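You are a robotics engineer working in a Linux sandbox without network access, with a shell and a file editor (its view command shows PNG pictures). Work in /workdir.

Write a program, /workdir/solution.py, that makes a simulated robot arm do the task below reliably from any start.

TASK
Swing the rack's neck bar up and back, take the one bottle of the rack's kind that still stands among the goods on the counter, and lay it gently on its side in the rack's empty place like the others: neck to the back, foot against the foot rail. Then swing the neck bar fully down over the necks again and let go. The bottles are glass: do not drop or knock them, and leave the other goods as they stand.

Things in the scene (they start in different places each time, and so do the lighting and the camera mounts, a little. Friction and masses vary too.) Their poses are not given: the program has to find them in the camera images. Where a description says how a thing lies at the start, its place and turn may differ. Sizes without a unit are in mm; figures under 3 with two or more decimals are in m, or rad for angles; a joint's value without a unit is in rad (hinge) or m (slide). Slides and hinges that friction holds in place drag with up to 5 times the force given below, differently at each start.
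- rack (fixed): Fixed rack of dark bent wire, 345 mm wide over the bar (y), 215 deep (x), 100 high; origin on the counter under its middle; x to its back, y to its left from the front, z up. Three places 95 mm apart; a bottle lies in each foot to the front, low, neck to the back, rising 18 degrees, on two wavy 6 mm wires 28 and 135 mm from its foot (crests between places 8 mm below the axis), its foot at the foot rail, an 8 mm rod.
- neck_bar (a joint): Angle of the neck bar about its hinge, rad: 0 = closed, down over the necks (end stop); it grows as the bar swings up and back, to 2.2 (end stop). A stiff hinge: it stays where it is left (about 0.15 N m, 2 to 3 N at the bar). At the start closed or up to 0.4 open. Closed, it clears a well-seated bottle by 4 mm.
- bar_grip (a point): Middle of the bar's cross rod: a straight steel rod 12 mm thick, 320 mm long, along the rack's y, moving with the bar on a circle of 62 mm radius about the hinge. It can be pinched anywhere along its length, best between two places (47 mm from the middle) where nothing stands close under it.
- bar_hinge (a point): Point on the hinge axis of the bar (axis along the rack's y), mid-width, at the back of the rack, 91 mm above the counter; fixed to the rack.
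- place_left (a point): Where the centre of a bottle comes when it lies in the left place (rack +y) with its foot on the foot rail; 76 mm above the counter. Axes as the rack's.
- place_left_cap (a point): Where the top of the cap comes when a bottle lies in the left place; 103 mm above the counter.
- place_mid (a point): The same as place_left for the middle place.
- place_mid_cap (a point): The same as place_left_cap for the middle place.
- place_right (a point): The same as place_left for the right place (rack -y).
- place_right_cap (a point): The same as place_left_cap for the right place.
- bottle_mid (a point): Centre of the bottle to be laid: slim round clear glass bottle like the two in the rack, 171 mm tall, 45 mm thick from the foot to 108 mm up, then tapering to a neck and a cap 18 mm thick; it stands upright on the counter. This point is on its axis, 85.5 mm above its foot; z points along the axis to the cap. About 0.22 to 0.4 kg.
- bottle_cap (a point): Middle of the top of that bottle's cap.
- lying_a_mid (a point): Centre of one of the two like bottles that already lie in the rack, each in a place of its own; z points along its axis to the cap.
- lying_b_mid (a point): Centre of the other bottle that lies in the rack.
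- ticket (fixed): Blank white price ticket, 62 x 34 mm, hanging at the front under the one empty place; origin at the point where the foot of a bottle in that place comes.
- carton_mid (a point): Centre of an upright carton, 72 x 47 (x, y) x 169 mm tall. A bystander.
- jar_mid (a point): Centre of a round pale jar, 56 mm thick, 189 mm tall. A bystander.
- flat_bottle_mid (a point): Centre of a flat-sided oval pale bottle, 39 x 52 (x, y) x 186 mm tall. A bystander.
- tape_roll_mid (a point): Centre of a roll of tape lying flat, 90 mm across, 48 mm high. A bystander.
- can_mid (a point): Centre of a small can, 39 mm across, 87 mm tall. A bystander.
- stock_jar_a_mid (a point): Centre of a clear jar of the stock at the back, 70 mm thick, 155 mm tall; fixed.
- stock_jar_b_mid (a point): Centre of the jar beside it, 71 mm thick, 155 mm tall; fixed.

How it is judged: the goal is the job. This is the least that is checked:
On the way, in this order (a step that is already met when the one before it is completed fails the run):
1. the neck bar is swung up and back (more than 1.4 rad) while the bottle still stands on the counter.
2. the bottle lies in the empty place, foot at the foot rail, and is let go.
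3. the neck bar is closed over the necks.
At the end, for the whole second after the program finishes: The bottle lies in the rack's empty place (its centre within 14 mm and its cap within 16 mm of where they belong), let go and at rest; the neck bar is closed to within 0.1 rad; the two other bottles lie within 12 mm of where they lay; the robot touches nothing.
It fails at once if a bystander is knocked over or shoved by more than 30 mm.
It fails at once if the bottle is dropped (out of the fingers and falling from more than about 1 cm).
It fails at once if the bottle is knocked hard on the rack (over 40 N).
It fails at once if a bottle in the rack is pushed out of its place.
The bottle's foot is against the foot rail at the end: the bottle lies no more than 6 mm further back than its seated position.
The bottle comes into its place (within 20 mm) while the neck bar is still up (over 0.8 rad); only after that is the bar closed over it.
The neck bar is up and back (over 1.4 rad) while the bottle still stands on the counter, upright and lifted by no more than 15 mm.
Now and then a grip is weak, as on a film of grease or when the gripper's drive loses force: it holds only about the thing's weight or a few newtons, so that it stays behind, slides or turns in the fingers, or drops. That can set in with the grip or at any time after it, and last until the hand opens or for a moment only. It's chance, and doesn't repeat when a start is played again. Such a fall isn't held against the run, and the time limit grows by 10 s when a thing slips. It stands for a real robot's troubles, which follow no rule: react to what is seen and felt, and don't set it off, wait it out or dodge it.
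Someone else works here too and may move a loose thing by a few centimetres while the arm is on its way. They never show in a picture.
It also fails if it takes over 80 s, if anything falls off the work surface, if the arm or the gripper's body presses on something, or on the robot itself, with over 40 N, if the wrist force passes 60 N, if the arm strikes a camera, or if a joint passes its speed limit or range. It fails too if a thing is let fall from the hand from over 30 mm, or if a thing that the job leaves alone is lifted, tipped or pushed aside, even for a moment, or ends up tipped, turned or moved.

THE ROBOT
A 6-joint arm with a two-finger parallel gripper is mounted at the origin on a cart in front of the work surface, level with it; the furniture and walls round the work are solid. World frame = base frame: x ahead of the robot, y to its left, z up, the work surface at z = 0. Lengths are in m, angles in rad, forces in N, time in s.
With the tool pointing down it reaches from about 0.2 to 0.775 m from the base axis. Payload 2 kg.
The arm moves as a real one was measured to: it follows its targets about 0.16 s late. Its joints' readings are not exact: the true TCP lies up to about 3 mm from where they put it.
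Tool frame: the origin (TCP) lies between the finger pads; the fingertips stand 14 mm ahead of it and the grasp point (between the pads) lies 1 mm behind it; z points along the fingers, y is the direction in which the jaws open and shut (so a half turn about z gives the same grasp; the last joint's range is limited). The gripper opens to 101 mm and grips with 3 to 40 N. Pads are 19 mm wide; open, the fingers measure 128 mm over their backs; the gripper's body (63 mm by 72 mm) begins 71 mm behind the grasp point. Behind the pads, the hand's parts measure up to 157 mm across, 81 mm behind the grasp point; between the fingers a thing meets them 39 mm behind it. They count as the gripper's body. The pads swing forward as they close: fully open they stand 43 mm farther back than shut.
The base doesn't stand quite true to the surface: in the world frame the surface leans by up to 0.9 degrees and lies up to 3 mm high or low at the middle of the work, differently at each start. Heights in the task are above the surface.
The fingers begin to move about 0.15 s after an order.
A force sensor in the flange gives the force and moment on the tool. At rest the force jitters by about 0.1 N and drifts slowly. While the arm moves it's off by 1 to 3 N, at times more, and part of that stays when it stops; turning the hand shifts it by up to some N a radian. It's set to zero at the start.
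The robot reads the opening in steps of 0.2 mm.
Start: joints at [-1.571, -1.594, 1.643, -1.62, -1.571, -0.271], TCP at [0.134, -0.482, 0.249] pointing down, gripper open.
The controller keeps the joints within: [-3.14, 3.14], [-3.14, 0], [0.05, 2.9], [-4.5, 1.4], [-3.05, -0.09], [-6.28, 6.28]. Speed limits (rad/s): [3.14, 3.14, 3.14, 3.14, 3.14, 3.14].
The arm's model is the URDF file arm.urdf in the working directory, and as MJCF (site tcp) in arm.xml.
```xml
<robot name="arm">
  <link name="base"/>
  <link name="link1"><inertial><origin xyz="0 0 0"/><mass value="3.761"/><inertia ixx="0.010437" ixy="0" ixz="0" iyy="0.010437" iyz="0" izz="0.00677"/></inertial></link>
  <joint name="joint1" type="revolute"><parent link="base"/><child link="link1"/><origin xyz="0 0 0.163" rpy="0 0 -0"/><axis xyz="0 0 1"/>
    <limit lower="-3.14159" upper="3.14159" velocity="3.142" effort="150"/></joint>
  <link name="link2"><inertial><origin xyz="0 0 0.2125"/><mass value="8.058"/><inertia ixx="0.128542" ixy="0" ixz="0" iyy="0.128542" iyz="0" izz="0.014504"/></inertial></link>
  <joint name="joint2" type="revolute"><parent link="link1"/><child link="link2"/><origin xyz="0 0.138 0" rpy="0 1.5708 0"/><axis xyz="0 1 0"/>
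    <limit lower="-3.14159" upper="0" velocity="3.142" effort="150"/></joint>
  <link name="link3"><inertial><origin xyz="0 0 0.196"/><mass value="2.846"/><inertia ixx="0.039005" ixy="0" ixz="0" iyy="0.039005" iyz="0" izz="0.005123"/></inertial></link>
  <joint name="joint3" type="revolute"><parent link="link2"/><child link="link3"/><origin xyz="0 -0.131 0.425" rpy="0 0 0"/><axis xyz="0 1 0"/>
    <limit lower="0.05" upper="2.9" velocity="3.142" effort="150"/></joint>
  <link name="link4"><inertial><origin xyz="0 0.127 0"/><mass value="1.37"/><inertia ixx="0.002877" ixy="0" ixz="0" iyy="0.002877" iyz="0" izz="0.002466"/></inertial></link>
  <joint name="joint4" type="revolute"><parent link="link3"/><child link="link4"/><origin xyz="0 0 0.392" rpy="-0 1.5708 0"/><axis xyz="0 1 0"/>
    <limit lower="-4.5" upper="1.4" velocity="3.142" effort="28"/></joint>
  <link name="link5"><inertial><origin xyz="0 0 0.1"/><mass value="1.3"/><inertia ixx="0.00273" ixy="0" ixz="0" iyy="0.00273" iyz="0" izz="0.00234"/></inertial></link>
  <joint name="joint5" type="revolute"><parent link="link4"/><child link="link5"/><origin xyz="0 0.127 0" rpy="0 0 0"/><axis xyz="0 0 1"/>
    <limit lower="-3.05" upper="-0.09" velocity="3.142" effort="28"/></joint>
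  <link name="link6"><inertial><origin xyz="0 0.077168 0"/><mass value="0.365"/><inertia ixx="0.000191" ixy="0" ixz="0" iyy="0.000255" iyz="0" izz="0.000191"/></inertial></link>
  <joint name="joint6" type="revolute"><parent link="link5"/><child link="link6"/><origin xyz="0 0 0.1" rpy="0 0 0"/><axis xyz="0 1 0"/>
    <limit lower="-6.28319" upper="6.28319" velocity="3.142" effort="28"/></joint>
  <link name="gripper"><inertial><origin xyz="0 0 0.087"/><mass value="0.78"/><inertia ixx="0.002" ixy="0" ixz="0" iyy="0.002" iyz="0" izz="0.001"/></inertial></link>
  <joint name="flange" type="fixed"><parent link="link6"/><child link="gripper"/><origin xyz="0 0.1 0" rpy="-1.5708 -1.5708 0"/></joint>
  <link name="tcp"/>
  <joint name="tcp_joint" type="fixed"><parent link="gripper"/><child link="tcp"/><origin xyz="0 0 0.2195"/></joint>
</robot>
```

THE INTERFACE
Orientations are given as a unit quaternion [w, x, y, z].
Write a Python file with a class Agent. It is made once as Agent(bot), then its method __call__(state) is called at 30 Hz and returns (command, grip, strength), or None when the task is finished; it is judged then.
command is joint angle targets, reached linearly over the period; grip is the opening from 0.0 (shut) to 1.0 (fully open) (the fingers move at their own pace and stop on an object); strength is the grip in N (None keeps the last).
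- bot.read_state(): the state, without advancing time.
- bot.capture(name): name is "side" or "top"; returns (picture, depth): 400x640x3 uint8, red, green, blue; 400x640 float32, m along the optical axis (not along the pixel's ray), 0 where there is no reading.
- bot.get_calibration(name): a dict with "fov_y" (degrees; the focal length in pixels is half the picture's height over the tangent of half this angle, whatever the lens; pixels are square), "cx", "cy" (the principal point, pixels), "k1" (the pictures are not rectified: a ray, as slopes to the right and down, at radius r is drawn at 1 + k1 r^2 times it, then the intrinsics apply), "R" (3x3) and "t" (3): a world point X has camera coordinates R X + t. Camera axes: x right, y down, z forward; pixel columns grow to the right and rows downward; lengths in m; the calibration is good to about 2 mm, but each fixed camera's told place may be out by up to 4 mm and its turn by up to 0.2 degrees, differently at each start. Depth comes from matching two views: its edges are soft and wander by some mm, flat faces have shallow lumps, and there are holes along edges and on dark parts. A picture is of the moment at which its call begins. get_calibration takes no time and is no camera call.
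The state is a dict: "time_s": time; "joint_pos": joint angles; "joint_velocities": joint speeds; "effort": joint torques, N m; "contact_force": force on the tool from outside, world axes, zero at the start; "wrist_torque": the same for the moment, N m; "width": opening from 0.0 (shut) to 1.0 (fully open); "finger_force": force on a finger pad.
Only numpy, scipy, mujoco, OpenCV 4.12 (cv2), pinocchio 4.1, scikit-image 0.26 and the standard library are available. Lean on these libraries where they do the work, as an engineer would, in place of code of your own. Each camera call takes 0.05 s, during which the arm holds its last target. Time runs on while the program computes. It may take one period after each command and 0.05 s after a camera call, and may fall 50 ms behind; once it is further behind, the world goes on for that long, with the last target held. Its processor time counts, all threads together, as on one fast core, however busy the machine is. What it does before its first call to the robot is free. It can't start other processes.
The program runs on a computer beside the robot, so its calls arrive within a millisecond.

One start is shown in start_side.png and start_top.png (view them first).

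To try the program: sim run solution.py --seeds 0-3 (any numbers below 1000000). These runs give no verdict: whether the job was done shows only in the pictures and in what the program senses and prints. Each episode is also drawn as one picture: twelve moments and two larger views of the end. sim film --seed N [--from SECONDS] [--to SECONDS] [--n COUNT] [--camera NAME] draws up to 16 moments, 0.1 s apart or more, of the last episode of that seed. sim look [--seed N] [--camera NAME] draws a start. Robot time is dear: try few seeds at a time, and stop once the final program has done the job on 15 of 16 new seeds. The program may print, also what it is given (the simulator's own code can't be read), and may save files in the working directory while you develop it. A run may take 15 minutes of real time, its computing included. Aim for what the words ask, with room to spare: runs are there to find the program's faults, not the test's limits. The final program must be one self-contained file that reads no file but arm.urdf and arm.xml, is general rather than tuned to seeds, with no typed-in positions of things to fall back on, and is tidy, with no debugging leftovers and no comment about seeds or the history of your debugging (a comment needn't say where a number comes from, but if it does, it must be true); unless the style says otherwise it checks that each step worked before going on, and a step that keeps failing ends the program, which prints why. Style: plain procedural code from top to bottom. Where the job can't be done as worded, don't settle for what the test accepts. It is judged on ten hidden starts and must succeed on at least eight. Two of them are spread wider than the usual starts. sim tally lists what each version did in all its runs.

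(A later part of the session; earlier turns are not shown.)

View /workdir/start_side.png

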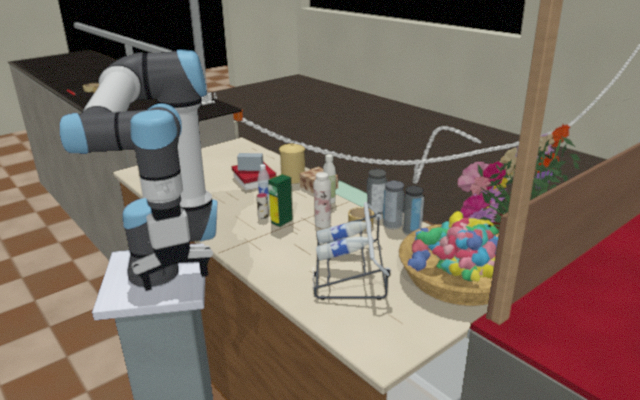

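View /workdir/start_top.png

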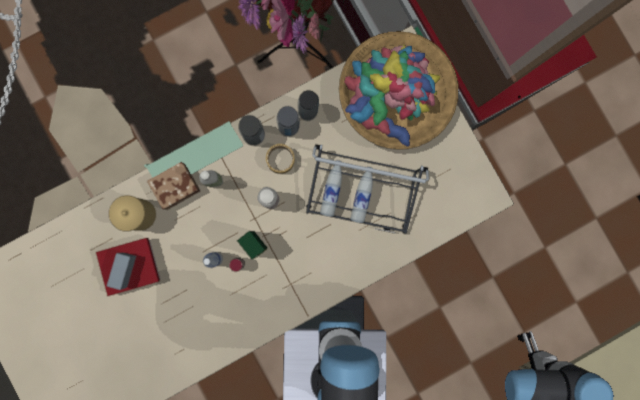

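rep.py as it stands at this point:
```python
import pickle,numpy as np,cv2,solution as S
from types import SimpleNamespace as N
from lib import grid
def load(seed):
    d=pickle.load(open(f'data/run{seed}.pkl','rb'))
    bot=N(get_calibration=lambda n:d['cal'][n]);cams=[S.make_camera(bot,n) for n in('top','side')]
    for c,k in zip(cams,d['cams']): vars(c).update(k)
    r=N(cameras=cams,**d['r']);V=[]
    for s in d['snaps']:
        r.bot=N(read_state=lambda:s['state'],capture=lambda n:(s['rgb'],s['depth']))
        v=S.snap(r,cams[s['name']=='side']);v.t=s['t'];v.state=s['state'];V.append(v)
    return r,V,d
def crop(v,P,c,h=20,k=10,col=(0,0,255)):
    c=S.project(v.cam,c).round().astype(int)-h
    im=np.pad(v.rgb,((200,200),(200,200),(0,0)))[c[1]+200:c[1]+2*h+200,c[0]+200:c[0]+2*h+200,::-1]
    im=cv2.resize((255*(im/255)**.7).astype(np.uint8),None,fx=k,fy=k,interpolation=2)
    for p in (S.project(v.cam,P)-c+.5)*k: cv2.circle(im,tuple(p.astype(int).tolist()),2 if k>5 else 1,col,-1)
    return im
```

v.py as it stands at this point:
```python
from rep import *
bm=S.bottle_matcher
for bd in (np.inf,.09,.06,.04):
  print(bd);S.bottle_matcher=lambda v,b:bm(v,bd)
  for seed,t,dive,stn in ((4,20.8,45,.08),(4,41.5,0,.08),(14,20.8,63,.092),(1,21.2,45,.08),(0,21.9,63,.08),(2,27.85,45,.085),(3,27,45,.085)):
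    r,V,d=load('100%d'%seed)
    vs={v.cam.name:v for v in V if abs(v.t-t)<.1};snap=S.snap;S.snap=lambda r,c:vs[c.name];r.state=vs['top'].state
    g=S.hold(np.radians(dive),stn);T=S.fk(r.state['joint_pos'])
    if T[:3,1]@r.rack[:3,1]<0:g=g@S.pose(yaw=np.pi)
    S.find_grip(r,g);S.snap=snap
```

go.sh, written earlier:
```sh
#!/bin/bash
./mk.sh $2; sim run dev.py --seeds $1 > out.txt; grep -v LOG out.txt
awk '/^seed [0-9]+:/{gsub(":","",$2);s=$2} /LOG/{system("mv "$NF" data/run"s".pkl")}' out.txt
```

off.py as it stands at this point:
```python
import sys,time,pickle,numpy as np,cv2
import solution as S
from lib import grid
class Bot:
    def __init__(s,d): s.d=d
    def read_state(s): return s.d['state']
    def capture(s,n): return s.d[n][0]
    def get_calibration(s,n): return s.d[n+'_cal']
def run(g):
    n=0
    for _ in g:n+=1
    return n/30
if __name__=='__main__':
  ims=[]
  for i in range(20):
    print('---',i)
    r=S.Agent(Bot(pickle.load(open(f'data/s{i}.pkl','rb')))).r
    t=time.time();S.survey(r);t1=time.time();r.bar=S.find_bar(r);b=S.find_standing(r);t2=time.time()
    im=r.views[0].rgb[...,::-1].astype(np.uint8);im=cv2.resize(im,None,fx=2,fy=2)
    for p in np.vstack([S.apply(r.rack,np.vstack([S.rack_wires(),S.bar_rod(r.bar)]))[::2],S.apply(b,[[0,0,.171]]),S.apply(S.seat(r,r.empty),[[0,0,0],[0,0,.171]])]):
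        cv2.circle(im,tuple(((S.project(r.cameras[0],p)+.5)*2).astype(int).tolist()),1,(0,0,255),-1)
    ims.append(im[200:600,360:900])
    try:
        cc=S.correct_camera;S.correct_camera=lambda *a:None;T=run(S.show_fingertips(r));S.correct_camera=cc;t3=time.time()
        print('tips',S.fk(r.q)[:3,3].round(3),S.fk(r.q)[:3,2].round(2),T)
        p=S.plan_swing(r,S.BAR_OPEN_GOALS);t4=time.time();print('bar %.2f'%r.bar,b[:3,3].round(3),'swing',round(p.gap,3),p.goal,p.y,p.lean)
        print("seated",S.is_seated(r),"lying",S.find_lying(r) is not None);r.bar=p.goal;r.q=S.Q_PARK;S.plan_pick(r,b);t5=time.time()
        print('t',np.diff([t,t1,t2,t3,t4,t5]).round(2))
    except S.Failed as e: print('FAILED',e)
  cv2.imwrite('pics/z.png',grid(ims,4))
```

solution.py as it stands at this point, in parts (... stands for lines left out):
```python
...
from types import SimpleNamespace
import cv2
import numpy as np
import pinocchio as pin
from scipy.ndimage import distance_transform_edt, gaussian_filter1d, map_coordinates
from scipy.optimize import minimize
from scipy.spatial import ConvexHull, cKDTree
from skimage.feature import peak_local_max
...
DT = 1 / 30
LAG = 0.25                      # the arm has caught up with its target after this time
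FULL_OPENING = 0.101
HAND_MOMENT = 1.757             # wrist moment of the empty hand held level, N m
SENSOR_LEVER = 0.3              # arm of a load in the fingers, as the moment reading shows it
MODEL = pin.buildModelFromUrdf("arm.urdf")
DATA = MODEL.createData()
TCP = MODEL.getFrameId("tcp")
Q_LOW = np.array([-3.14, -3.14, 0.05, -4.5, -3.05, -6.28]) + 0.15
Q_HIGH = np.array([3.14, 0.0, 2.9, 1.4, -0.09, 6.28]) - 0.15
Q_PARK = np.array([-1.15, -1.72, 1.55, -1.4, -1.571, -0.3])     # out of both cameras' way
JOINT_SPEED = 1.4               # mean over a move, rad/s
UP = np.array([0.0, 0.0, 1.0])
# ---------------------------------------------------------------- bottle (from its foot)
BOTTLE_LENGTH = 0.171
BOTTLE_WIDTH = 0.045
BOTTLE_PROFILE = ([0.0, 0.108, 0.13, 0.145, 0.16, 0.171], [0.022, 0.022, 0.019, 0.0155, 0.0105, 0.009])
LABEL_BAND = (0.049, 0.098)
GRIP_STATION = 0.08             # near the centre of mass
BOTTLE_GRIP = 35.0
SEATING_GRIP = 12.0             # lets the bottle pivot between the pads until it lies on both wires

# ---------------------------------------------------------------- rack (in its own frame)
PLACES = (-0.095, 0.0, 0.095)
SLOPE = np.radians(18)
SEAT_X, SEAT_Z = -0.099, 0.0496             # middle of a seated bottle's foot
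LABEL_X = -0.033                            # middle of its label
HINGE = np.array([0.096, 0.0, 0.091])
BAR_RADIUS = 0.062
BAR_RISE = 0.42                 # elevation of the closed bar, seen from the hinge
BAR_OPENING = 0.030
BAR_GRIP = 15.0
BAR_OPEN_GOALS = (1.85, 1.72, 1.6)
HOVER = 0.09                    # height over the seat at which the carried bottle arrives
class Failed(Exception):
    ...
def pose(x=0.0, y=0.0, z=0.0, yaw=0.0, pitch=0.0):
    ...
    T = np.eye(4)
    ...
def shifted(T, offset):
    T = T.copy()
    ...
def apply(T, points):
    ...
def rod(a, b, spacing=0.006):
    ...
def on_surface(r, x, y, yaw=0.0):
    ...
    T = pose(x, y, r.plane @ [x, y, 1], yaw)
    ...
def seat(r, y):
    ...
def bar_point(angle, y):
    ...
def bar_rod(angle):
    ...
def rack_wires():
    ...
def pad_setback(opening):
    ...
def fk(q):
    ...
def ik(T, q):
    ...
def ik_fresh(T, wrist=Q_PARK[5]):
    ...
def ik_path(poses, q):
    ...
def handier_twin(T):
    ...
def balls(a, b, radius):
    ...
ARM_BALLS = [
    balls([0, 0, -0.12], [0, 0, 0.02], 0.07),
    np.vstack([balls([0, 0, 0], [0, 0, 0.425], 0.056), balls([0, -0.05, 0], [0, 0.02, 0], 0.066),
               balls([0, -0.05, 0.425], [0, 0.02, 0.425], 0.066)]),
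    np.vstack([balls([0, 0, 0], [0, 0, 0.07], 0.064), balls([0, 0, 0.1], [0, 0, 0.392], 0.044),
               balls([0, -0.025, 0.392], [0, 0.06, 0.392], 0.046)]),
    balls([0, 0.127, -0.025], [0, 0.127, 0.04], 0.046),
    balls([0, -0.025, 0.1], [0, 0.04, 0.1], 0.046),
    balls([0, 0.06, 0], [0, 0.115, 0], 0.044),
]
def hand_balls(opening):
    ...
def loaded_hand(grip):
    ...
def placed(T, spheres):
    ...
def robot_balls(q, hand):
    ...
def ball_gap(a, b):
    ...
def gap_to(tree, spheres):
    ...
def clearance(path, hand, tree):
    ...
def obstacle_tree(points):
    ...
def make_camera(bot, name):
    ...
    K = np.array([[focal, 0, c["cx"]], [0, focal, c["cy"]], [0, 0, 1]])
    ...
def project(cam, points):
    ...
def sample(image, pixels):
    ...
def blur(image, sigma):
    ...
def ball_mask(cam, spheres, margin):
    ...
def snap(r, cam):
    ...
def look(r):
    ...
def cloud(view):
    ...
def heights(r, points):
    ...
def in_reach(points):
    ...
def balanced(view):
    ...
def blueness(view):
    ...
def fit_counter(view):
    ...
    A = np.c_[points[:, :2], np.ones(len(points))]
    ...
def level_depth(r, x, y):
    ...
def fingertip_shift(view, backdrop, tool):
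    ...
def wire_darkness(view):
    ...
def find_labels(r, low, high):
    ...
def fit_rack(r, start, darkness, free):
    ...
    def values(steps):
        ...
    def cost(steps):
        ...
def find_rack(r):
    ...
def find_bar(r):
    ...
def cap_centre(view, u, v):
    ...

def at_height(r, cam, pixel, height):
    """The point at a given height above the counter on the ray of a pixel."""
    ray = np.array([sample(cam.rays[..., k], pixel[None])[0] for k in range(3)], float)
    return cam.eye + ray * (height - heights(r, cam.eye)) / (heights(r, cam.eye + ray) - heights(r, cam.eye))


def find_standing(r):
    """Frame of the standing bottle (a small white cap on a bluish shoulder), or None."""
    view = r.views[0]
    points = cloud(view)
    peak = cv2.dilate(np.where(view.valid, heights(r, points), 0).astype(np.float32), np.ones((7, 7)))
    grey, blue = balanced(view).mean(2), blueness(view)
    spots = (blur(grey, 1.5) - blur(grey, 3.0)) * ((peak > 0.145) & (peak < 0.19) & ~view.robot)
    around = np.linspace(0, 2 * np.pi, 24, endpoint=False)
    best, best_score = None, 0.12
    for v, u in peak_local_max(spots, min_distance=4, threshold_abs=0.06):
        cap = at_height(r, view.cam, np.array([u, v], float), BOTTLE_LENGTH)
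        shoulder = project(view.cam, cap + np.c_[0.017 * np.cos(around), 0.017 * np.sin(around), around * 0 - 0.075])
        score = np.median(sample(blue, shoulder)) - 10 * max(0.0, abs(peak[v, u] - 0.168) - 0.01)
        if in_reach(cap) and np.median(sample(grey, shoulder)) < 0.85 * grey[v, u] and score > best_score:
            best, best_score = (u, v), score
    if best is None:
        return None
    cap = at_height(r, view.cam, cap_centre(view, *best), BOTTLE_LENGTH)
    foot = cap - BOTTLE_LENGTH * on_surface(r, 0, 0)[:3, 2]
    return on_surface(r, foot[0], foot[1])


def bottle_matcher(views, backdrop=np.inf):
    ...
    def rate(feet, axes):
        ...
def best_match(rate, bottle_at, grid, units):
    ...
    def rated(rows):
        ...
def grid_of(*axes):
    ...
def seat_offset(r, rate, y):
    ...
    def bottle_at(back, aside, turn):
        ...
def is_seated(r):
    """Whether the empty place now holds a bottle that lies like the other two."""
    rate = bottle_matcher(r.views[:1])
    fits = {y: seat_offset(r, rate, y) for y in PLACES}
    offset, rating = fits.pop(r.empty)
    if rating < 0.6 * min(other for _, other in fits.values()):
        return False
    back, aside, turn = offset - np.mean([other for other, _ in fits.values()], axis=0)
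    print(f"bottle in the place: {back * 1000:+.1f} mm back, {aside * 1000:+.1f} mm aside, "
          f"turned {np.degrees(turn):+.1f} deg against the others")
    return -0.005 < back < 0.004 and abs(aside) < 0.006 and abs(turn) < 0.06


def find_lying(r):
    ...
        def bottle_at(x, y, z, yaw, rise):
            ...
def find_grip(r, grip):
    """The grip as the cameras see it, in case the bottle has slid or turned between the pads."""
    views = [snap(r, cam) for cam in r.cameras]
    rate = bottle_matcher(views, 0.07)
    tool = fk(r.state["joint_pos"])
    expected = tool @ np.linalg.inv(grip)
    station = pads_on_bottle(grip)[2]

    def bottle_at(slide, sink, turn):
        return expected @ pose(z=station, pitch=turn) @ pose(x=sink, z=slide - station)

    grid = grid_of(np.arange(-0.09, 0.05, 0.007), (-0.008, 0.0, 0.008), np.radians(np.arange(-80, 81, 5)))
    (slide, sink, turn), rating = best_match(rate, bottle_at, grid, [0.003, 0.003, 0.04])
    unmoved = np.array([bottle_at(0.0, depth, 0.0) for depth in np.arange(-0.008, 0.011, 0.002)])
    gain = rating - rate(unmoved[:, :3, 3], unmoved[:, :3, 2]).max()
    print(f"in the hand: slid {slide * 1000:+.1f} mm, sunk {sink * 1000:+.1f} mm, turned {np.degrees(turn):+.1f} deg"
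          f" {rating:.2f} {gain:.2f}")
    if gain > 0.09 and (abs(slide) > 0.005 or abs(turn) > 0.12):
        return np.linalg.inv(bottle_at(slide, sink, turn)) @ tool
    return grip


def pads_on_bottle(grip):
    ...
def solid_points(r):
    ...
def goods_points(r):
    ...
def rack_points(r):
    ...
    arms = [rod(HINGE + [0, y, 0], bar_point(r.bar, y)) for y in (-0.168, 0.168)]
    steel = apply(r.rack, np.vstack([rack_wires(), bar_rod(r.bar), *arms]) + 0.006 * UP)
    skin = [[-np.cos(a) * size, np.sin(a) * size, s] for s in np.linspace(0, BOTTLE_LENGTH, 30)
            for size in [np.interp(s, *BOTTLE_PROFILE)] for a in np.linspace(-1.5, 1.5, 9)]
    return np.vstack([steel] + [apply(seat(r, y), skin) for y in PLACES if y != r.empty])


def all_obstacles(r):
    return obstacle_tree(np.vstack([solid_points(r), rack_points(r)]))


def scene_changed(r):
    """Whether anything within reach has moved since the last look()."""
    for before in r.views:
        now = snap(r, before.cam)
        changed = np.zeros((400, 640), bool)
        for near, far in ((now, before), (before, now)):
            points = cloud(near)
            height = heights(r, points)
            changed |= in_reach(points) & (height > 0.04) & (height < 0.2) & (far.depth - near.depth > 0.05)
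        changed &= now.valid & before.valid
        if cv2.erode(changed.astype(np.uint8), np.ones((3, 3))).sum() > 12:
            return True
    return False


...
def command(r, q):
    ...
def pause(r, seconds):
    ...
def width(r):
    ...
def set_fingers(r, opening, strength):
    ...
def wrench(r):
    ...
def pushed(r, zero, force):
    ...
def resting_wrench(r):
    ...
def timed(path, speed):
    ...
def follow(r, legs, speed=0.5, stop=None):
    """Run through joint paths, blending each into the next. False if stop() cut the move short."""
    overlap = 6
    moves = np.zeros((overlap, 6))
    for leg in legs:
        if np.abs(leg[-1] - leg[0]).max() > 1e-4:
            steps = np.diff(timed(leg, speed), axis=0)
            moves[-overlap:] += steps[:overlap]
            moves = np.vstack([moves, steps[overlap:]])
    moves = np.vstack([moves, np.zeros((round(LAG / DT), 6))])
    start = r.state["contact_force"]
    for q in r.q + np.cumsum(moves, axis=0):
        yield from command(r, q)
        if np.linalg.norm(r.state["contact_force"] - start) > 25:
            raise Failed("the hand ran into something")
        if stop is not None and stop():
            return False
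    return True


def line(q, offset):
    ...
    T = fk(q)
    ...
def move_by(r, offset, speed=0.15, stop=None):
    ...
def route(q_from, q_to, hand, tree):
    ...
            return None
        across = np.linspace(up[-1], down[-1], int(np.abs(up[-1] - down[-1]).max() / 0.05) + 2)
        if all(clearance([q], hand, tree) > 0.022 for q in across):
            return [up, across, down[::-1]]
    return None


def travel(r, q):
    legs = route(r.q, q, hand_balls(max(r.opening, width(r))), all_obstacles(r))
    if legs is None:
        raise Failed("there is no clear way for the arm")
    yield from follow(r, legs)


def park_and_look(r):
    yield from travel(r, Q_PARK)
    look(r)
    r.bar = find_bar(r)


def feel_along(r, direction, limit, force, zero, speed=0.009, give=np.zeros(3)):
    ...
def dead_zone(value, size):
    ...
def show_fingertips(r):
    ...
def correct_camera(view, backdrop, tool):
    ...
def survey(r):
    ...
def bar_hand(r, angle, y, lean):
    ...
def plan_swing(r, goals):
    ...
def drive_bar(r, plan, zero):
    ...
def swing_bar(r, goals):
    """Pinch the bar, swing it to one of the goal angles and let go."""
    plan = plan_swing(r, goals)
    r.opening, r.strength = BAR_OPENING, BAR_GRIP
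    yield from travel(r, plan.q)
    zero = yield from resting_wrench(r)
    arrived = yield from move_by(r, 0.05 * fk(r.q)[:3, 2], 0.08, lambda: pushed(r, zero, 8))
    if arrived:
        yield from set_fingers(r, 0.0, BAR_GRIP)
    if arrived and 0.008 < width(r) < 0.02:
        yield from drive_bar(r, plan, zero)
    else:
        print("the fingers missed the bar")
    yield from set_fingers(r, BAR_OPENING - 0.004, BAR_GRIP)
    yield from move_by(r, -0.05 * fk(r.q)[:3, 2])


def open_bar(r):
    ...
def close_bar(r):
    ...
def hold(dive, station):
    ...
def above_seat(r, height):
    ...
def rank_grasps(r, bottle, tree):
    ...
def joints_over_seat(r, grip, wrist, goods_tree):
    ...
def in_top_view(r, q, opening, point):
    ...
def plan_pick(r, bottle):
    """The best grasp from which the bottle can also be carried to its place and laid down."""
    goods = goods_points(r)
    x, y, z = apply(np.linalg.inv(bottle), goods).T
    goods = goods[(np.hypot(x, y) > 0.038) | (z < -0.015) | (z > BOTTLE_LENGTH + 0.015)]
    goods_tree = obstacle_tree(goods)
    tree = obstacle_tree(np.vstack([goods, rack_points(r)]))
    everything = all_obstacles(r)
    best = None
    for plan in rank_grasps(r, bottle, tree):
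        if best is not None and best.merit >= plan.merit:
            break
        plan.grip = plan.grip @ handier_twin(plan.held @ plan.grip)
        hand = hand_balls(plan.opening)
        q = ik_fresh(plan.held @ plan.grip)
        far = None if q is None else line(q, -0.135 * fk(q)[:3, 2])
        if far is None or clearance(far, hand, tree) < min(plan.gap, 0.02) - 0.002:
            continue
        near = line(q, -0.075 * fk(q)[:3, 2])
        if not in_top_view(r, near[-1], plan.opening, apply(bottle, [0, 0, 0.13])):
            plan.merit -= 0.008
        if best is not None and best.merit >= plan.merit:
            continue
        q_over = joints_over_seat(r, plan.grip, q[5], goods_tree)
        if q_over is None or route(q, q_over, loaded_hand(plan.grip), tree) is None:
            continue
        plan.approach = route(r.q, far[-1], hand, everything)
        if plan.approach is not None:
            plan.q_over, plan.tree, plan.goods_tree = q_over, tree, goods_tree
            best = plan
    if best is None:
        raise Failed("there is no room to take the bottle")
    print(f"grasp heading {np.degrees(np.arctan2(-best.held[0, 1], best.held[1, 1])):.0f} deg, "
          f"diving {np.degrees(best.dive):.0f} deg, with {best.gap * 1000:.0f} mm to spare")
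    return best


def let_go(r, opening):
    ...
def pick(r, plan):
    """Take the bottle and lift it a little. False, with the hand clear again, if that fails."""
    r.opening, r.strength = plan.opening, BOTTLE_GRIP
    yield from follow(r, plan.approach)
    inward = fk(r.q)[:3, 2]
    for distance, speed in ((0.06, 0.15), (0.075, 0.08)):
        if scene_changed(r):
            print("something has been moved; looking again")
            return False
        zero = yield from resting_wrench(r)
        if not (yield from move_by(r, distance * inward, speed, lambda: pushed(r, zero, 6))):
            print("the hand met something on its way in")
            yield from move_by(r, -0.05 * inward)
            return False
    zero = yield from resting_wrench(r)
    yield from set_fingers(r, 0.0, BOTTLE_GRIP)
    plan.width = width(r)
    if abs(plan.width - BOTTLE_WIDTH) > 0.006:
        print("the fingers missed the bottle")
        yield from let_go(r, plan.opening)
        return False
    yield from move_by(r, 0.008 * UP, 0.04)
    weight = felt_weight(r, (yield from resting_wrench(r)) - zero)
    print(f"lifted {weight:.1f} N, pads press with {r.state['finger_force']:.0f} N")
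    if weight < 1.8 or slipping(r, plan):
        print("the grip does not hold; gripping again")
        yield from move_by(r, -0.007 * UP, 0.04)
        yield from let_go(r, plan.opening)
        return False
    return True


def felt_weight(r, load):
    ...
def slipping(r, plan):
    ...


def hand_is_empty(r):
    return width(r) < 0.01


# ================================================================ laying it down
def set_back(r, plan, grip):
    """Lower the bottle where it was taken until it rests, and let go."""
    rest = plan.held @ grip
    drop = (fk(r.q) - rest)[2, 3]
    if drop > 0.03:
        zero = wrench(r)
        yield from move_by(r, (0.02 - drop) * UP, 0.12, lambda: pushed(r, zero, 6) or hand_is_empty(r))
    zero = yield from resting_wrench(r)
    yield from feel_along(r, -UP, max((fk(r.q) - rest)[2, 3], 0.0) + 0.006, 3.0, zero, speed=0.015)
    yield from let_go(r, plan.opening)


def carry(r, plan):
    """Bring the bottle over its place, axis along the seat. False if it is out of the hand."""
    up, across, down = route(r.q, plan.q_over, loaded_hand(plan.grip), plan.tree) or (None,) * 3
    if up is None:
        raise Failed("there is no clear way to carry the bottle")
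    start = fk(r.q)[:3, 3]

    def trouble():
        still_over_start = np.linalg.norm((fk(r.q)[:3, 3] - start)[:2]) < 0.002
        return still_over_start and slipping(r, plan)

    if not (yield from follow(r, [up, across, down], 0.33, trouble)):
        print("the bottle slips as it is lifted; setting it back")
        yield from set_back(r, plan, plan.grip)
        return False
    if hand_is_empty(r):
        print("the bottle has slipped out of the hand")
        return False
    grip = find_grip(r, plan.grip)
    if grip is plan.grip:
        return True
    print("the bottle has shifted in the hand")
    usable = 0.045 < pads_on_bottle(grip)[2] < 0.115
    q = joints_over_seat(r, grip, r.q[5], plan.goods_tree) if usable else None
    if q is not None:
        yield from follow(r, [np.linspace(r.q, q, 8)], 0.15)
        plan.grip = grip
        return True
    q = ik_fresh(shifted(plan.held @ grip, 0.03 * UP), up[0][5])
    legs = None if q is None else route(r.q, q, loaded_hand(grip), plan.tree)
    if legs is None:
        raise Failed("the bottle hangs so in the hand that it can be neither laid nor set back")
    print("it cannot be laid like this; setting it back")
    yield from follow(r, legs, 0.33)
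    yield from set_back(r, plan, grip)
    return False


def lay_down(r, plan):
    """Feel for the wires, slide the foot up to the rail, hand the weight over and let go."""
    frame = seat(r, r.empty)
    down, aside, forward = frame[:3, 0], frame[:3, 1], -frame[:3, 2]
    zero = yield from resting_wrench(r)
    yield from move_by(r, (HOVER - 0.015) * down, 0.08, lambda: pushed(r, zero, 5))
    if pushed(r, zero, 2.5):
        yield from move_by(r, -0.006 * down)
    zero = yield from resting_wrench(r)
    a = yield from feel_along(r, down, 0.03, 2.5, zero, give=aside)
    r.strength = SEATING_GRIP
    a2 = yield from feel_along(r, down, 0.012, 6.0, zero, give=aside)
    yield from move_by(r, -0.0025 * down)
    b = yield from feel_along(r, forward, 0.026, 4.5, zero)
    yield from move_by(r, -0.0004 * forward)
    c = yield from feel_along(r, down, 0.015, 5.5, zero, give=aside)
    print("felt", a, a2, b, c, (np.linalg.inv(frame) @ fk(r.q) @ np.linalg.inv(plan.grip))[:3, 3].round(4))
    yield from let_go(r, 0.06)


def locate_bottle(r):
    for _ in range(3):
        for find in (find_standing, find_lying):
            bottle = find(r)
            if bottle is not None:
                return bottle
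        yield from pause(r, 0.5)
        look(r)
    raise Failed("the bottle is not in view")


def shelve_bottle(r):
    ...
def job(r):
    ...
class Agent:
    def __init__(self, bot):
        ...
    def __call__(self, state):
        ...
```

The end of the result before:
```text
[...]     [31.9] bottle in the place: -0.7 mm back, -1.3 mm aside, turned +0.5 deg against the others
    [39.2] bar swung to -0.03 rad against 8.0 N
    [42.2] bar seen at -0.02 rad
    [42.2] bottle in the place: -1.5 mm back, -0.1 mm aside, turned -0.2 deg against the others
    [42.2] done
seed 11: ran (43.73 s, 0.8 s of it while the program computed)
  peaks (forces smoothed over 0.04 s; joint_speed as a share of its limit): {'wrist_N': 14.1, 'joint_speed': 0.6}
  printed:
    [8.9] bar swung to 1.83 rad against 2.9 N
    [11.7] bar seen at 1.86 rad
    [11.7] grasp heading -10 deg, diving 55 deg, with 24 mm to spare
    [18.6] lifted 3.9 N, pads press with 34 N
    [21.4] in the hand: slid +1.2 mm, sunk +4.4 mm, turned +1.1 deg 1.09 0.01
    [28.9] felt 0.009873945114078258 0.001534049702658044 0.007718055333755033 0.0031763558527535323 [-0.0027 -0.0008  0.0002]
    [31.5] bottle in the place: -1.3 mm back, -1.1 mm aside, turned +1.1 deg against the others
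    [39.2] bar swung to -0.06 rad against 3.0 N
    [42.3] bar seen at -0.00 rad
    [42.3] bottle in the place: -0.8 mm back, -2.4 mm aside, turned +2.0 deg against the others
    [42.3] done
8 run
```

```bash
cd /workdir; sed -i 's/(HOVER - 0.015) \* down/(HOVER - 0.017) * down/; s/return -0.005 < back < 0.004/return -0.007 < back < 0.004/' solution.py
cat > inj.tmpl <<'E'

_carry=carry; _cmd=command; _I={}
def carry(r,plan):
    _I.setdefault('t',r.state['time_s']); return (yield from _carry(r,plan))
def command(r,q):
    for q_,g,s in _cmd(r,q):
        dt=r.state['time_s']-_I.get('t',1e9)
        if dt>0 and g>0: _I['off']=1
        if T0<dt<T1 and not _I.get('off'): g,s=(GG,3.0)
        yield q_,g,s
E
t(){ sed "s/T0/$2/; s/T1/$3/; s/GG/$4/" inj.tmpl > inj.py; ./go.sh $1 inj.py | grep -vE "corrected|rack at"; }
t 7 0.15 99 0.0; t 10 1.2 1.5 0.449; t 11 1.3 99 0.5
```

```text
seed 7: ran (57.13 s, 1.16 s of it while the program computed)
  peaks (forces smoothed over 0.04 s; joint_speed as a share of its limit): {'wrist_N': 24.76, 'joint_speed': 0.56}
  printed:
    [8.0] bar swung to 1.83 rad against 10.5 N
    [11.1] bar seen at 1.83 rad
    [11.1] grasp heading -20 deg, diving 45 deg, with 22 mm to spare
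    [18.1] lifted 3.6 N, pads press with 34 N
    [18.3] the bottle slips as it is lifted; setting it back
    [24.9] grasp heading -20 deg, diving 45 deg, with 22 mm to spare
    [32.0] lifted 3.6 N, pads press with 34 N
    [34.5] in the hand: slid -0.2 mm, sunk +7.4 mm, turned +1.5 deg 0.89 0.02
    [42.0] felt 0.0052705562172881346 0.002719281418860841 0.010048671543501463 0.00429668504932307 [-0.0071 -0.0019 -0.0021]
    [44.8] bottle in the place: -1.0 mm back, -1.3 mm aside, turned +1.1 deg against the others
    [52.6] bar swung to -0.07 rad against 10.7 N
    [55.7] bar seen at -0.00 rad
    [55.7] bottle in the place: -3.1 mm back, +0.4 mm aside, turned -0.3 deg against the others
    [55.7] done
seed 7 drawn, picture: /workdir/pics/film_36_7.png
1 run
seed 10: ran (53.1 s, 1.1 s of it while the program computed)
  peaks (forces smoothed over 0.04 s; joint_speed as a share of its limit): {'wrist_N': 17.14, 'joint_speed': 0.63}
  printed:
    [8.6] bar swung to 1.70 rad against 8.1 N
    [11.4] bar seen at 1.68 rad
    [11.4] grasp heading 100 deg, diving 45 deg, with 25 mm to spare
    [17.8] lifted 3.1 N, pads press with 34 N
    [20.3] the bottle has slipped out of the hand
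    [23.3] grasp heading 23 deg, diving 15 deg, with 22 mm to spare
    [29.4] lifted 3.6 N, pads press with 34 N
    [30.6] in the hand: slid -2.8 mm, sunk -0.7 mm, turned -1.2 deg 0.67 0.04
    [38.5] felt 0.014970892747916468 0.0014014772757716654 0.006481090642003147 0.0040527580844630625 [ 0.0009 -0.0016  0.0014]
    [41.3] bottle in the place: -2.3 mm back, -0.2 mm aside, turned -0.0 deg against the others
    [48.6] bar swung to -0.03 rad against 8.3 N
    [51.6] bar seen at -0.02 rad
    [51.6] bottle in the place: -1.5 mm back, -0.4 mm aside, turned +0.1 deg against the others
    [51.6] done
seed 10 drawn, picture: /workdir/pics/film_37_10.png
1 run
seed 11: ran (22.93 s, 0.7 s of it while the program computed)
  peaks (forces smoothed over 0.04 s; joint_speed as a share of its limit): {'wrist_N': 12.17, 'joint_speed': 0.61}
  printed:
    [9.0] bar swung to 1.83 rad against 2.8 N
    [11.7] bar seen at 1.86 rad
    [11.7] grasp heading -0 deg, diving 63 deg, with 25 mm to spare
    [18.6] lifted 3.9 N, pads press with 37 N
    [21.4] in the hand: slid -91.8 mm, sunk -7.1 mm, turned -74.3 deg 0.09 0.27
    [21.4] the bottle has shifted in the hand
    [21.4] stopped: the bottle hangs so in the hand that it can be neither laid nor set back
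seed 11 drawn, picture: /workdir/pics/film_38_11.png
1 run
```

View /workdir/pics/film_37_10.png

View /workdir/pics/film_38_11.png

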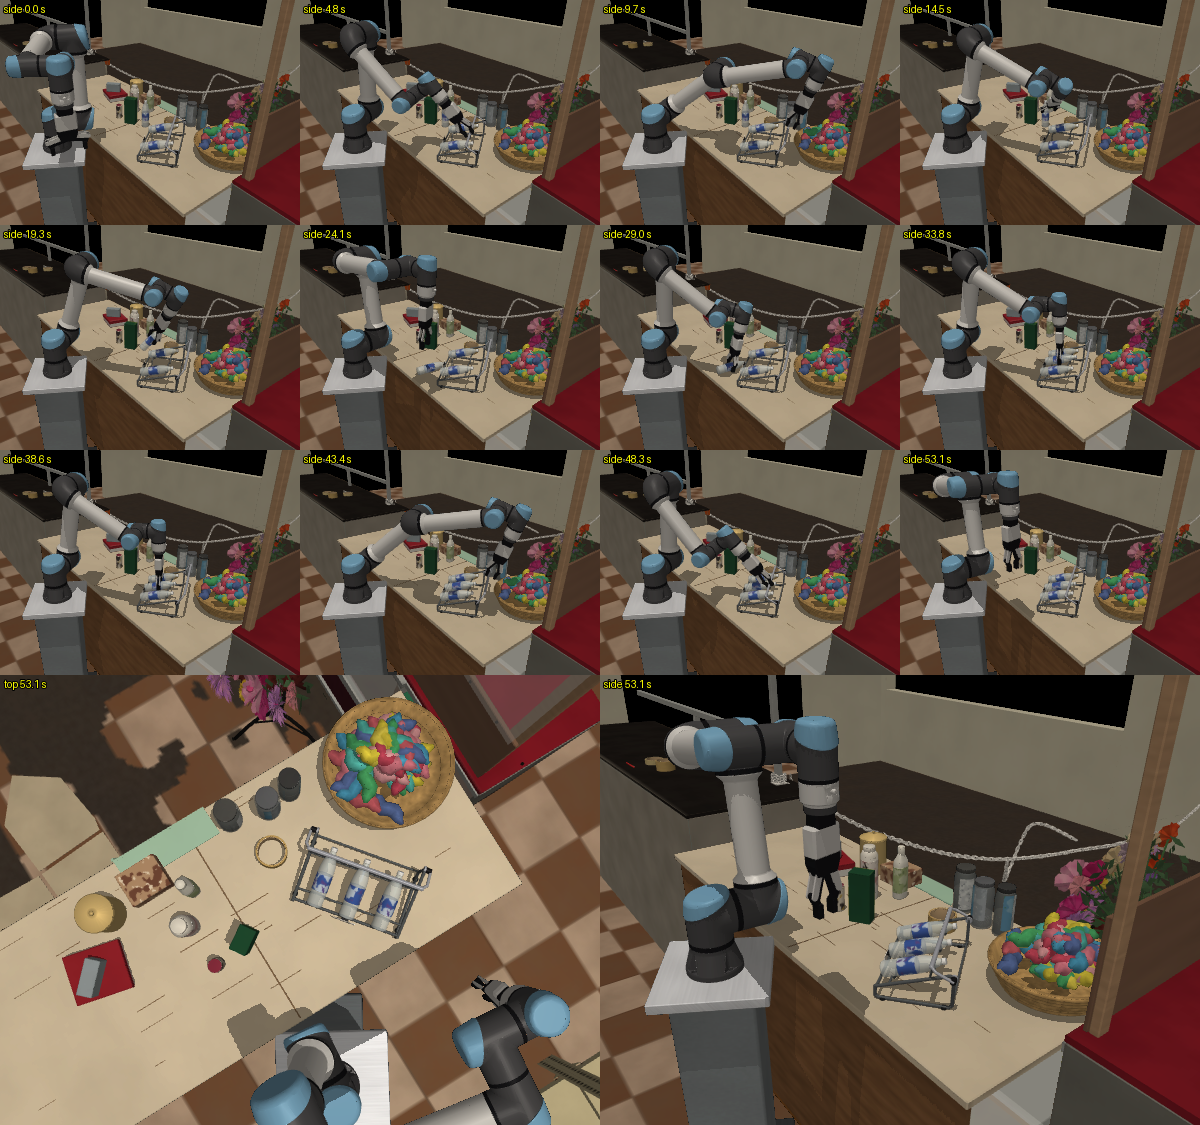

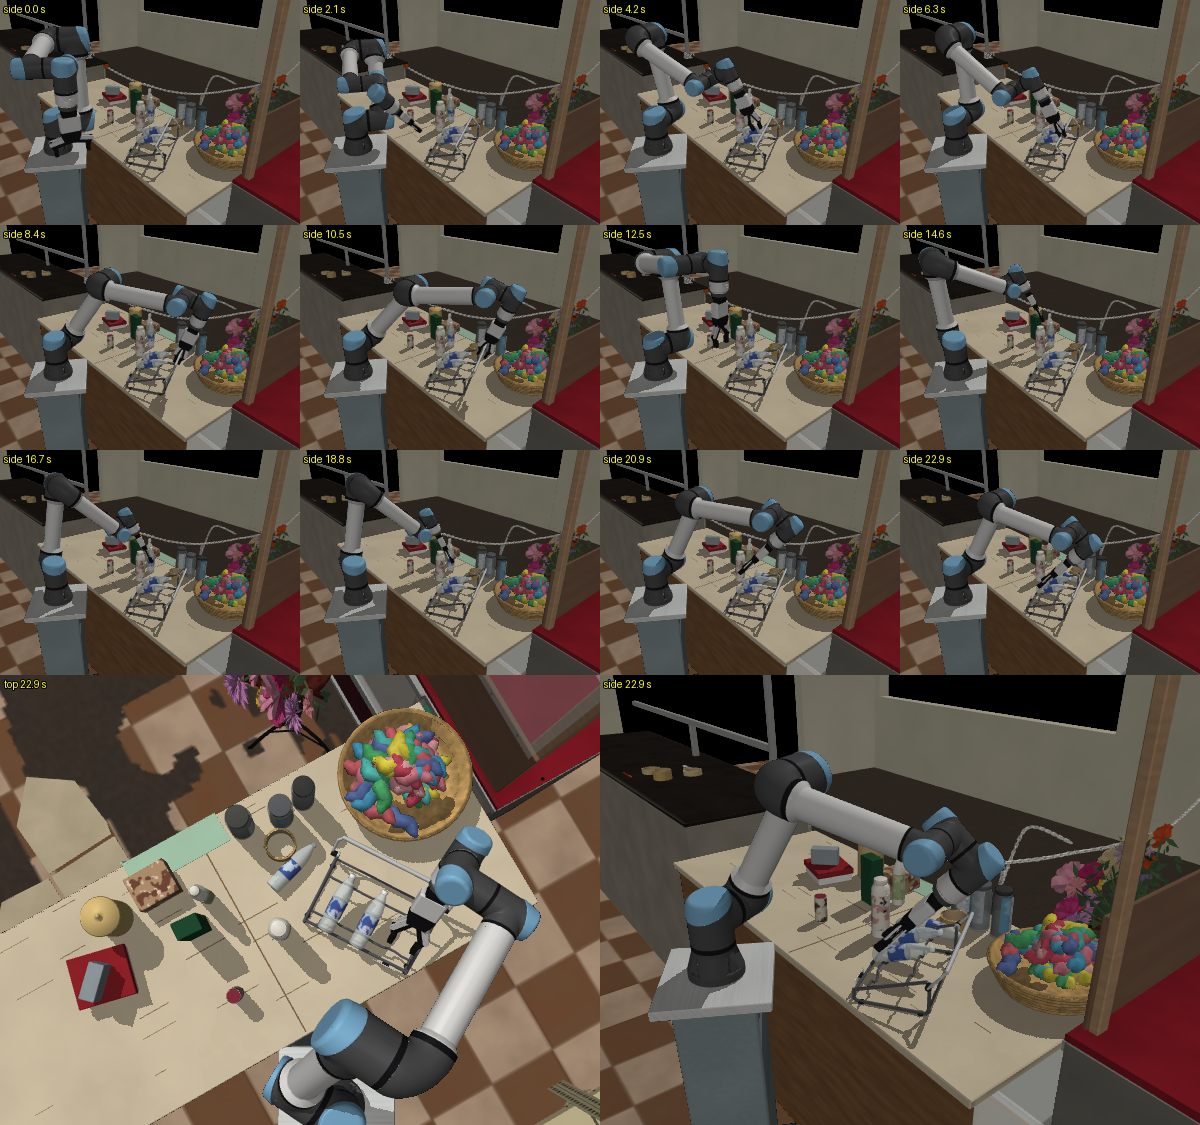

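```bash
cd /workdir; cp data/run8.pkl data/run1008.pkl; cp data/run9.pkl data/run1009.pkl; cp data/run10.pkl data/run1010.pkl;cp data/run11.pkl data/run1011.pkl; python3 - <<'E'
exec(open('ed.py').read())
rep("return width(r) < 0.01\n",'return width(r) < 0.01 or r.state["finger_force"] < 0.2\n')
rep("if gain > 0.09 and","if rating > 0.4 and gain > 0.09 and")
rep('''def find_standing(r):
    """Frame of the standing bottle (a small white cap on a bluish shoulder), or None."""
    view = r.views[0]
''','''def find_standing(r, view):
    """Frame of the standing bottle (a small white cap on a bluish shoulder) in a top view, or None."""
''')
rep('''        for find in (find_standing, find_lying):
            bottle = find(r)
            if bottle is not None:
                return bottle
''','''        bottle = find_standing(r, r.views[0])
        if bottle is None:
            bottle = find_lying(r)
        if bottle is not None:
            return bottle
''')
rep('''def scene_changed(r):
    """Whether anything within reach has moved since the last look()."""
    for before in r.views:
        now = snap(r, before.cam)
''','''def scene_changed(r, bottle):
    """Whether the bottle, or anything else within reach, has moved since the last look()."""
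    views = [snap(r, cam) for cam in r.cameras]
    standing = find_standing(r, views[0])
    if standing is not None and 0.006 < np.linalg.norm((standing - bottle)[:3, 3]) < 0.06:
        return True
    for before, now in zip(r.views, views):
''')
rep("if scene_changed(r):","if scene_changed(r, plan.held):")
between("def all_obstacles(r):","def scene_changed",'''def all_obstacles(r, leeway):
    """The rack and the goods, these widened by the leeway in case someone moves them meanwhile."""
    goods = goods_points(r)[::2]
    moved = [goods + leeway * np.array([np.cos(a), np.sin(a), 0]) for a in np.arange(8) * np.pi / 4]
    return obstacle_tree(np.vstack([solid_points(r), rack_points(r), *moved]))


''')
between("def travel(r, q):","def park_and_look",'''def free_route(r, q, opening):
    """A way to q for the empty hand, if possible with leeway round the goods, or None."""
    hand = hand_balls(opening)
    return route(r.q, q, hand, all_obstacles(r, 0.035)) or route(r.q, q, hand, all_obstacles(r, 0.0))


def travel(r, q):
    legs = free_route(r, q, max(r.opening, width(r)))
    if legs is None:
        raise Failed("there is no clear way for the arm")
    yield from follow(r, legs)


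''')
rep("    everything = all_obstacles(r)\n","")
rep("route(r.q, far[-1], hand, everything)","free_route(r, far[-1], plan.opening)")
rep("        if stop is not None and stop():\n            return False","        if stop is not None and stop():\n            yield from pause(r, LAG)\n            return False")
rep("[:3, 2], 0.08, lambda: pushed(r, zero, 8))","[:3, 2], 0.05, lambda: pushed(r, zero, 8))")
between("def set_back(","def carry(",'''def set_back(r, plan, grip):
    """Lower the bottle where it was taken until it rests, and let go."""
    height = (fk(r.q) - plan.held @ grip)[2, 3]
    # The bottle may have slid through the pads as far as the station that is as thick as their opening.
    stations, radii = np.array(BOTTLE_PROFILE)[:, :0:-1]
    slid = max(np.interp(width(r) / 2, radii, stations) - pads_on_bottle(grip)[2], 0.0) + 0.012
    if height > slid:
        yield from move_by(r, (slid - height) * UP, 0.15, lambda: hand_is_empty(r))
    if not hand_is_empty(r):
        zero = yield from resting_wrench(r)
        yield from feel_along(r, -UP, min(height, slid) + 0.006, 3.0, zero, speed=0.02)
        yield from let_go(r, plan.opening)


''')
rep('''    up, across, down = route(r.q, plan.q_over, loaded_hand(plan.grip), plan.tree) or (None,) * 3
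    if up is None:
        raise Failed("there is no clear way to carry the bottle")
    start = fk(r.q)[:3, 3]
''','''    legs = route(r.q, plan.q_over, loaded_hand(plan.grip), plan.tree)
    if legs is None:
        raise Failed("there is no clear way to carry the bottle")
    q_start, start = r.q, fk(r.q)[:3, 3]
''')
rep("follow(r, [up, across, down], 0.33, trouble)","follow(r, legs, 0.33, trouble)")
rep("0.03 * UP), up[0][5])","0.03 * UP), q_start[5])")
rep("if q_over is None or route(q, q_over, loaded_hand(plan.grip), tree) is None:","lifted = line(q, TRIAL_LIFT * UP)\n        if q_over is None or lifted is None or route(lifted[-1], q_over, loaded_hand(plan.grip), tree) is None:")
rep("move_by(r, 0.008 * UP, 0.04)","move_by(r, TRIAL_LIFT * UP, 0.04)")
rep("move_by(r, -0.007 * UP, 0.04)","move_by(r, (0.001 - TRIAL_LIFT) * UP, 0.04)")
rep("SEATING_GRIP =","TRIAL_LIFT = 0.008              # the grip is checked at this height\nSEATING_GRIP =")
save()
E
sed -i 's/S.find_standing(r)/S.find_standing(r,r.views[0])/' off.py
cat > v.py <<'E'
from rep import *
import off,io,contextlib,re
src=open('solution.py').read()
src=src.replace("        if in_reach(cap) and np.median(sample(grey","        SC.append(round(float(score),2)*bool(in_reach(cap) and np.median(sample(grey, shoulder)) < 0.85 * grey[v, u]))\n        if in_reach(cap) and np.median(sample(grey")
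src=src.replace("        if cv2.erode(changed","        SC.append(int(cv2.erode(changed.astype(np.uint8), np.ones((3, 3))).sum()))\n        if 0 and cv2.erode(changed").replace("if standing is not None and 0.006","SC.clear();SC.append(None if standing is None else round(float(np.linalg.norm((standing - bottle)[:3, 3]))*1e3,1))\n    if 0 and 0.006")
G={'SC':[]};exec(src,G)
for i in range(20):
    r=S.Agent(off.Bot(pickle.load(open(f'data/s{i}.pkl','rb')))).r
    with contextlib.redirect_stdout(io.StringIO()): S.survey(r)
    G['SC'].clear();G['find_standing'](r,r.views[0]);print(sorted(G['SC'])[::-1][:3],end=' ')
print()
for seed in (1000,1001,1004,10014,1008,1009,5,6,7):
    try:r,V,d=load(seed)
    except FileNotFoundError: r,V,d=load('1%s'%seed if 0 else {1000:'1000',1001:'1001',1004:'1004'}.get(seed,seed))
    r.views=V[4:6];b=S.find_standing(r,V[4]);o=[]
    for k in range(6,len(V)-1):
        if V[k].cam.name=='top' and V[k].state['width']>.55 and V[k].t<V[4].t+6 and np.abs(V[k].state['joint_pos']-S.Q_PARK).max()>.1:
            vs={'top':V[k],'side':V[k+1] if V[k+1].cam.name=='side' else V[5]};G['snap']=lambda r,c:vs[c.name];G['scene_changed'](r,b);o.append(list(G['SC']))
    print(seed,o)
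E
python3 v.py
```

```text
[0.22, 0.14, 0.02] [0.22, 0.11, 0.02] [0.22, 0.02, 0.01] [0.21, 0.05, 0.01] [0.2, 0.02, 0.02] [0.19, 0.03, -0.0] [0.17, 0.1, -0.0] [0.21, 0.07, 0.04] [0.2, 0.0, -0.0] [0.23, 0.08, 0.07] [0.19, -0.0, -0.0] [0.22, 0.12, -0.0] [0.24, 0.06, 0.02] [0.18, -0.0, -0.0] [0.23, 0.04, 0.02] [0.13, 0.02, -0.0] [0.2, 0.04, 0.03] [0.19, -0.0, -0.0] [0.23, 0.08, 0.03] [0.18, 0.05, -0.0] 
1000 [[0.0, 0, 0], [0.0, 0, 0]]
1001 [[0.0, 0, 0], [0.0, 0, 0]]
1004 [[0.0, 0, 0], [0.0, 0, 0]]
10014 [[0.0, 0, 0], [0.0, 0, 0]]
1008 [[15.6, 56, 0]]
1009 [[21.8, 105, 0]]
5 [[0.0, 0, 0], [0.0, 0, 0]]
6 [[0.0, 0, 0], [0.0, 0, 0]]
7 [[0.0, 0, 0], [0.0, 0, 0]]
```

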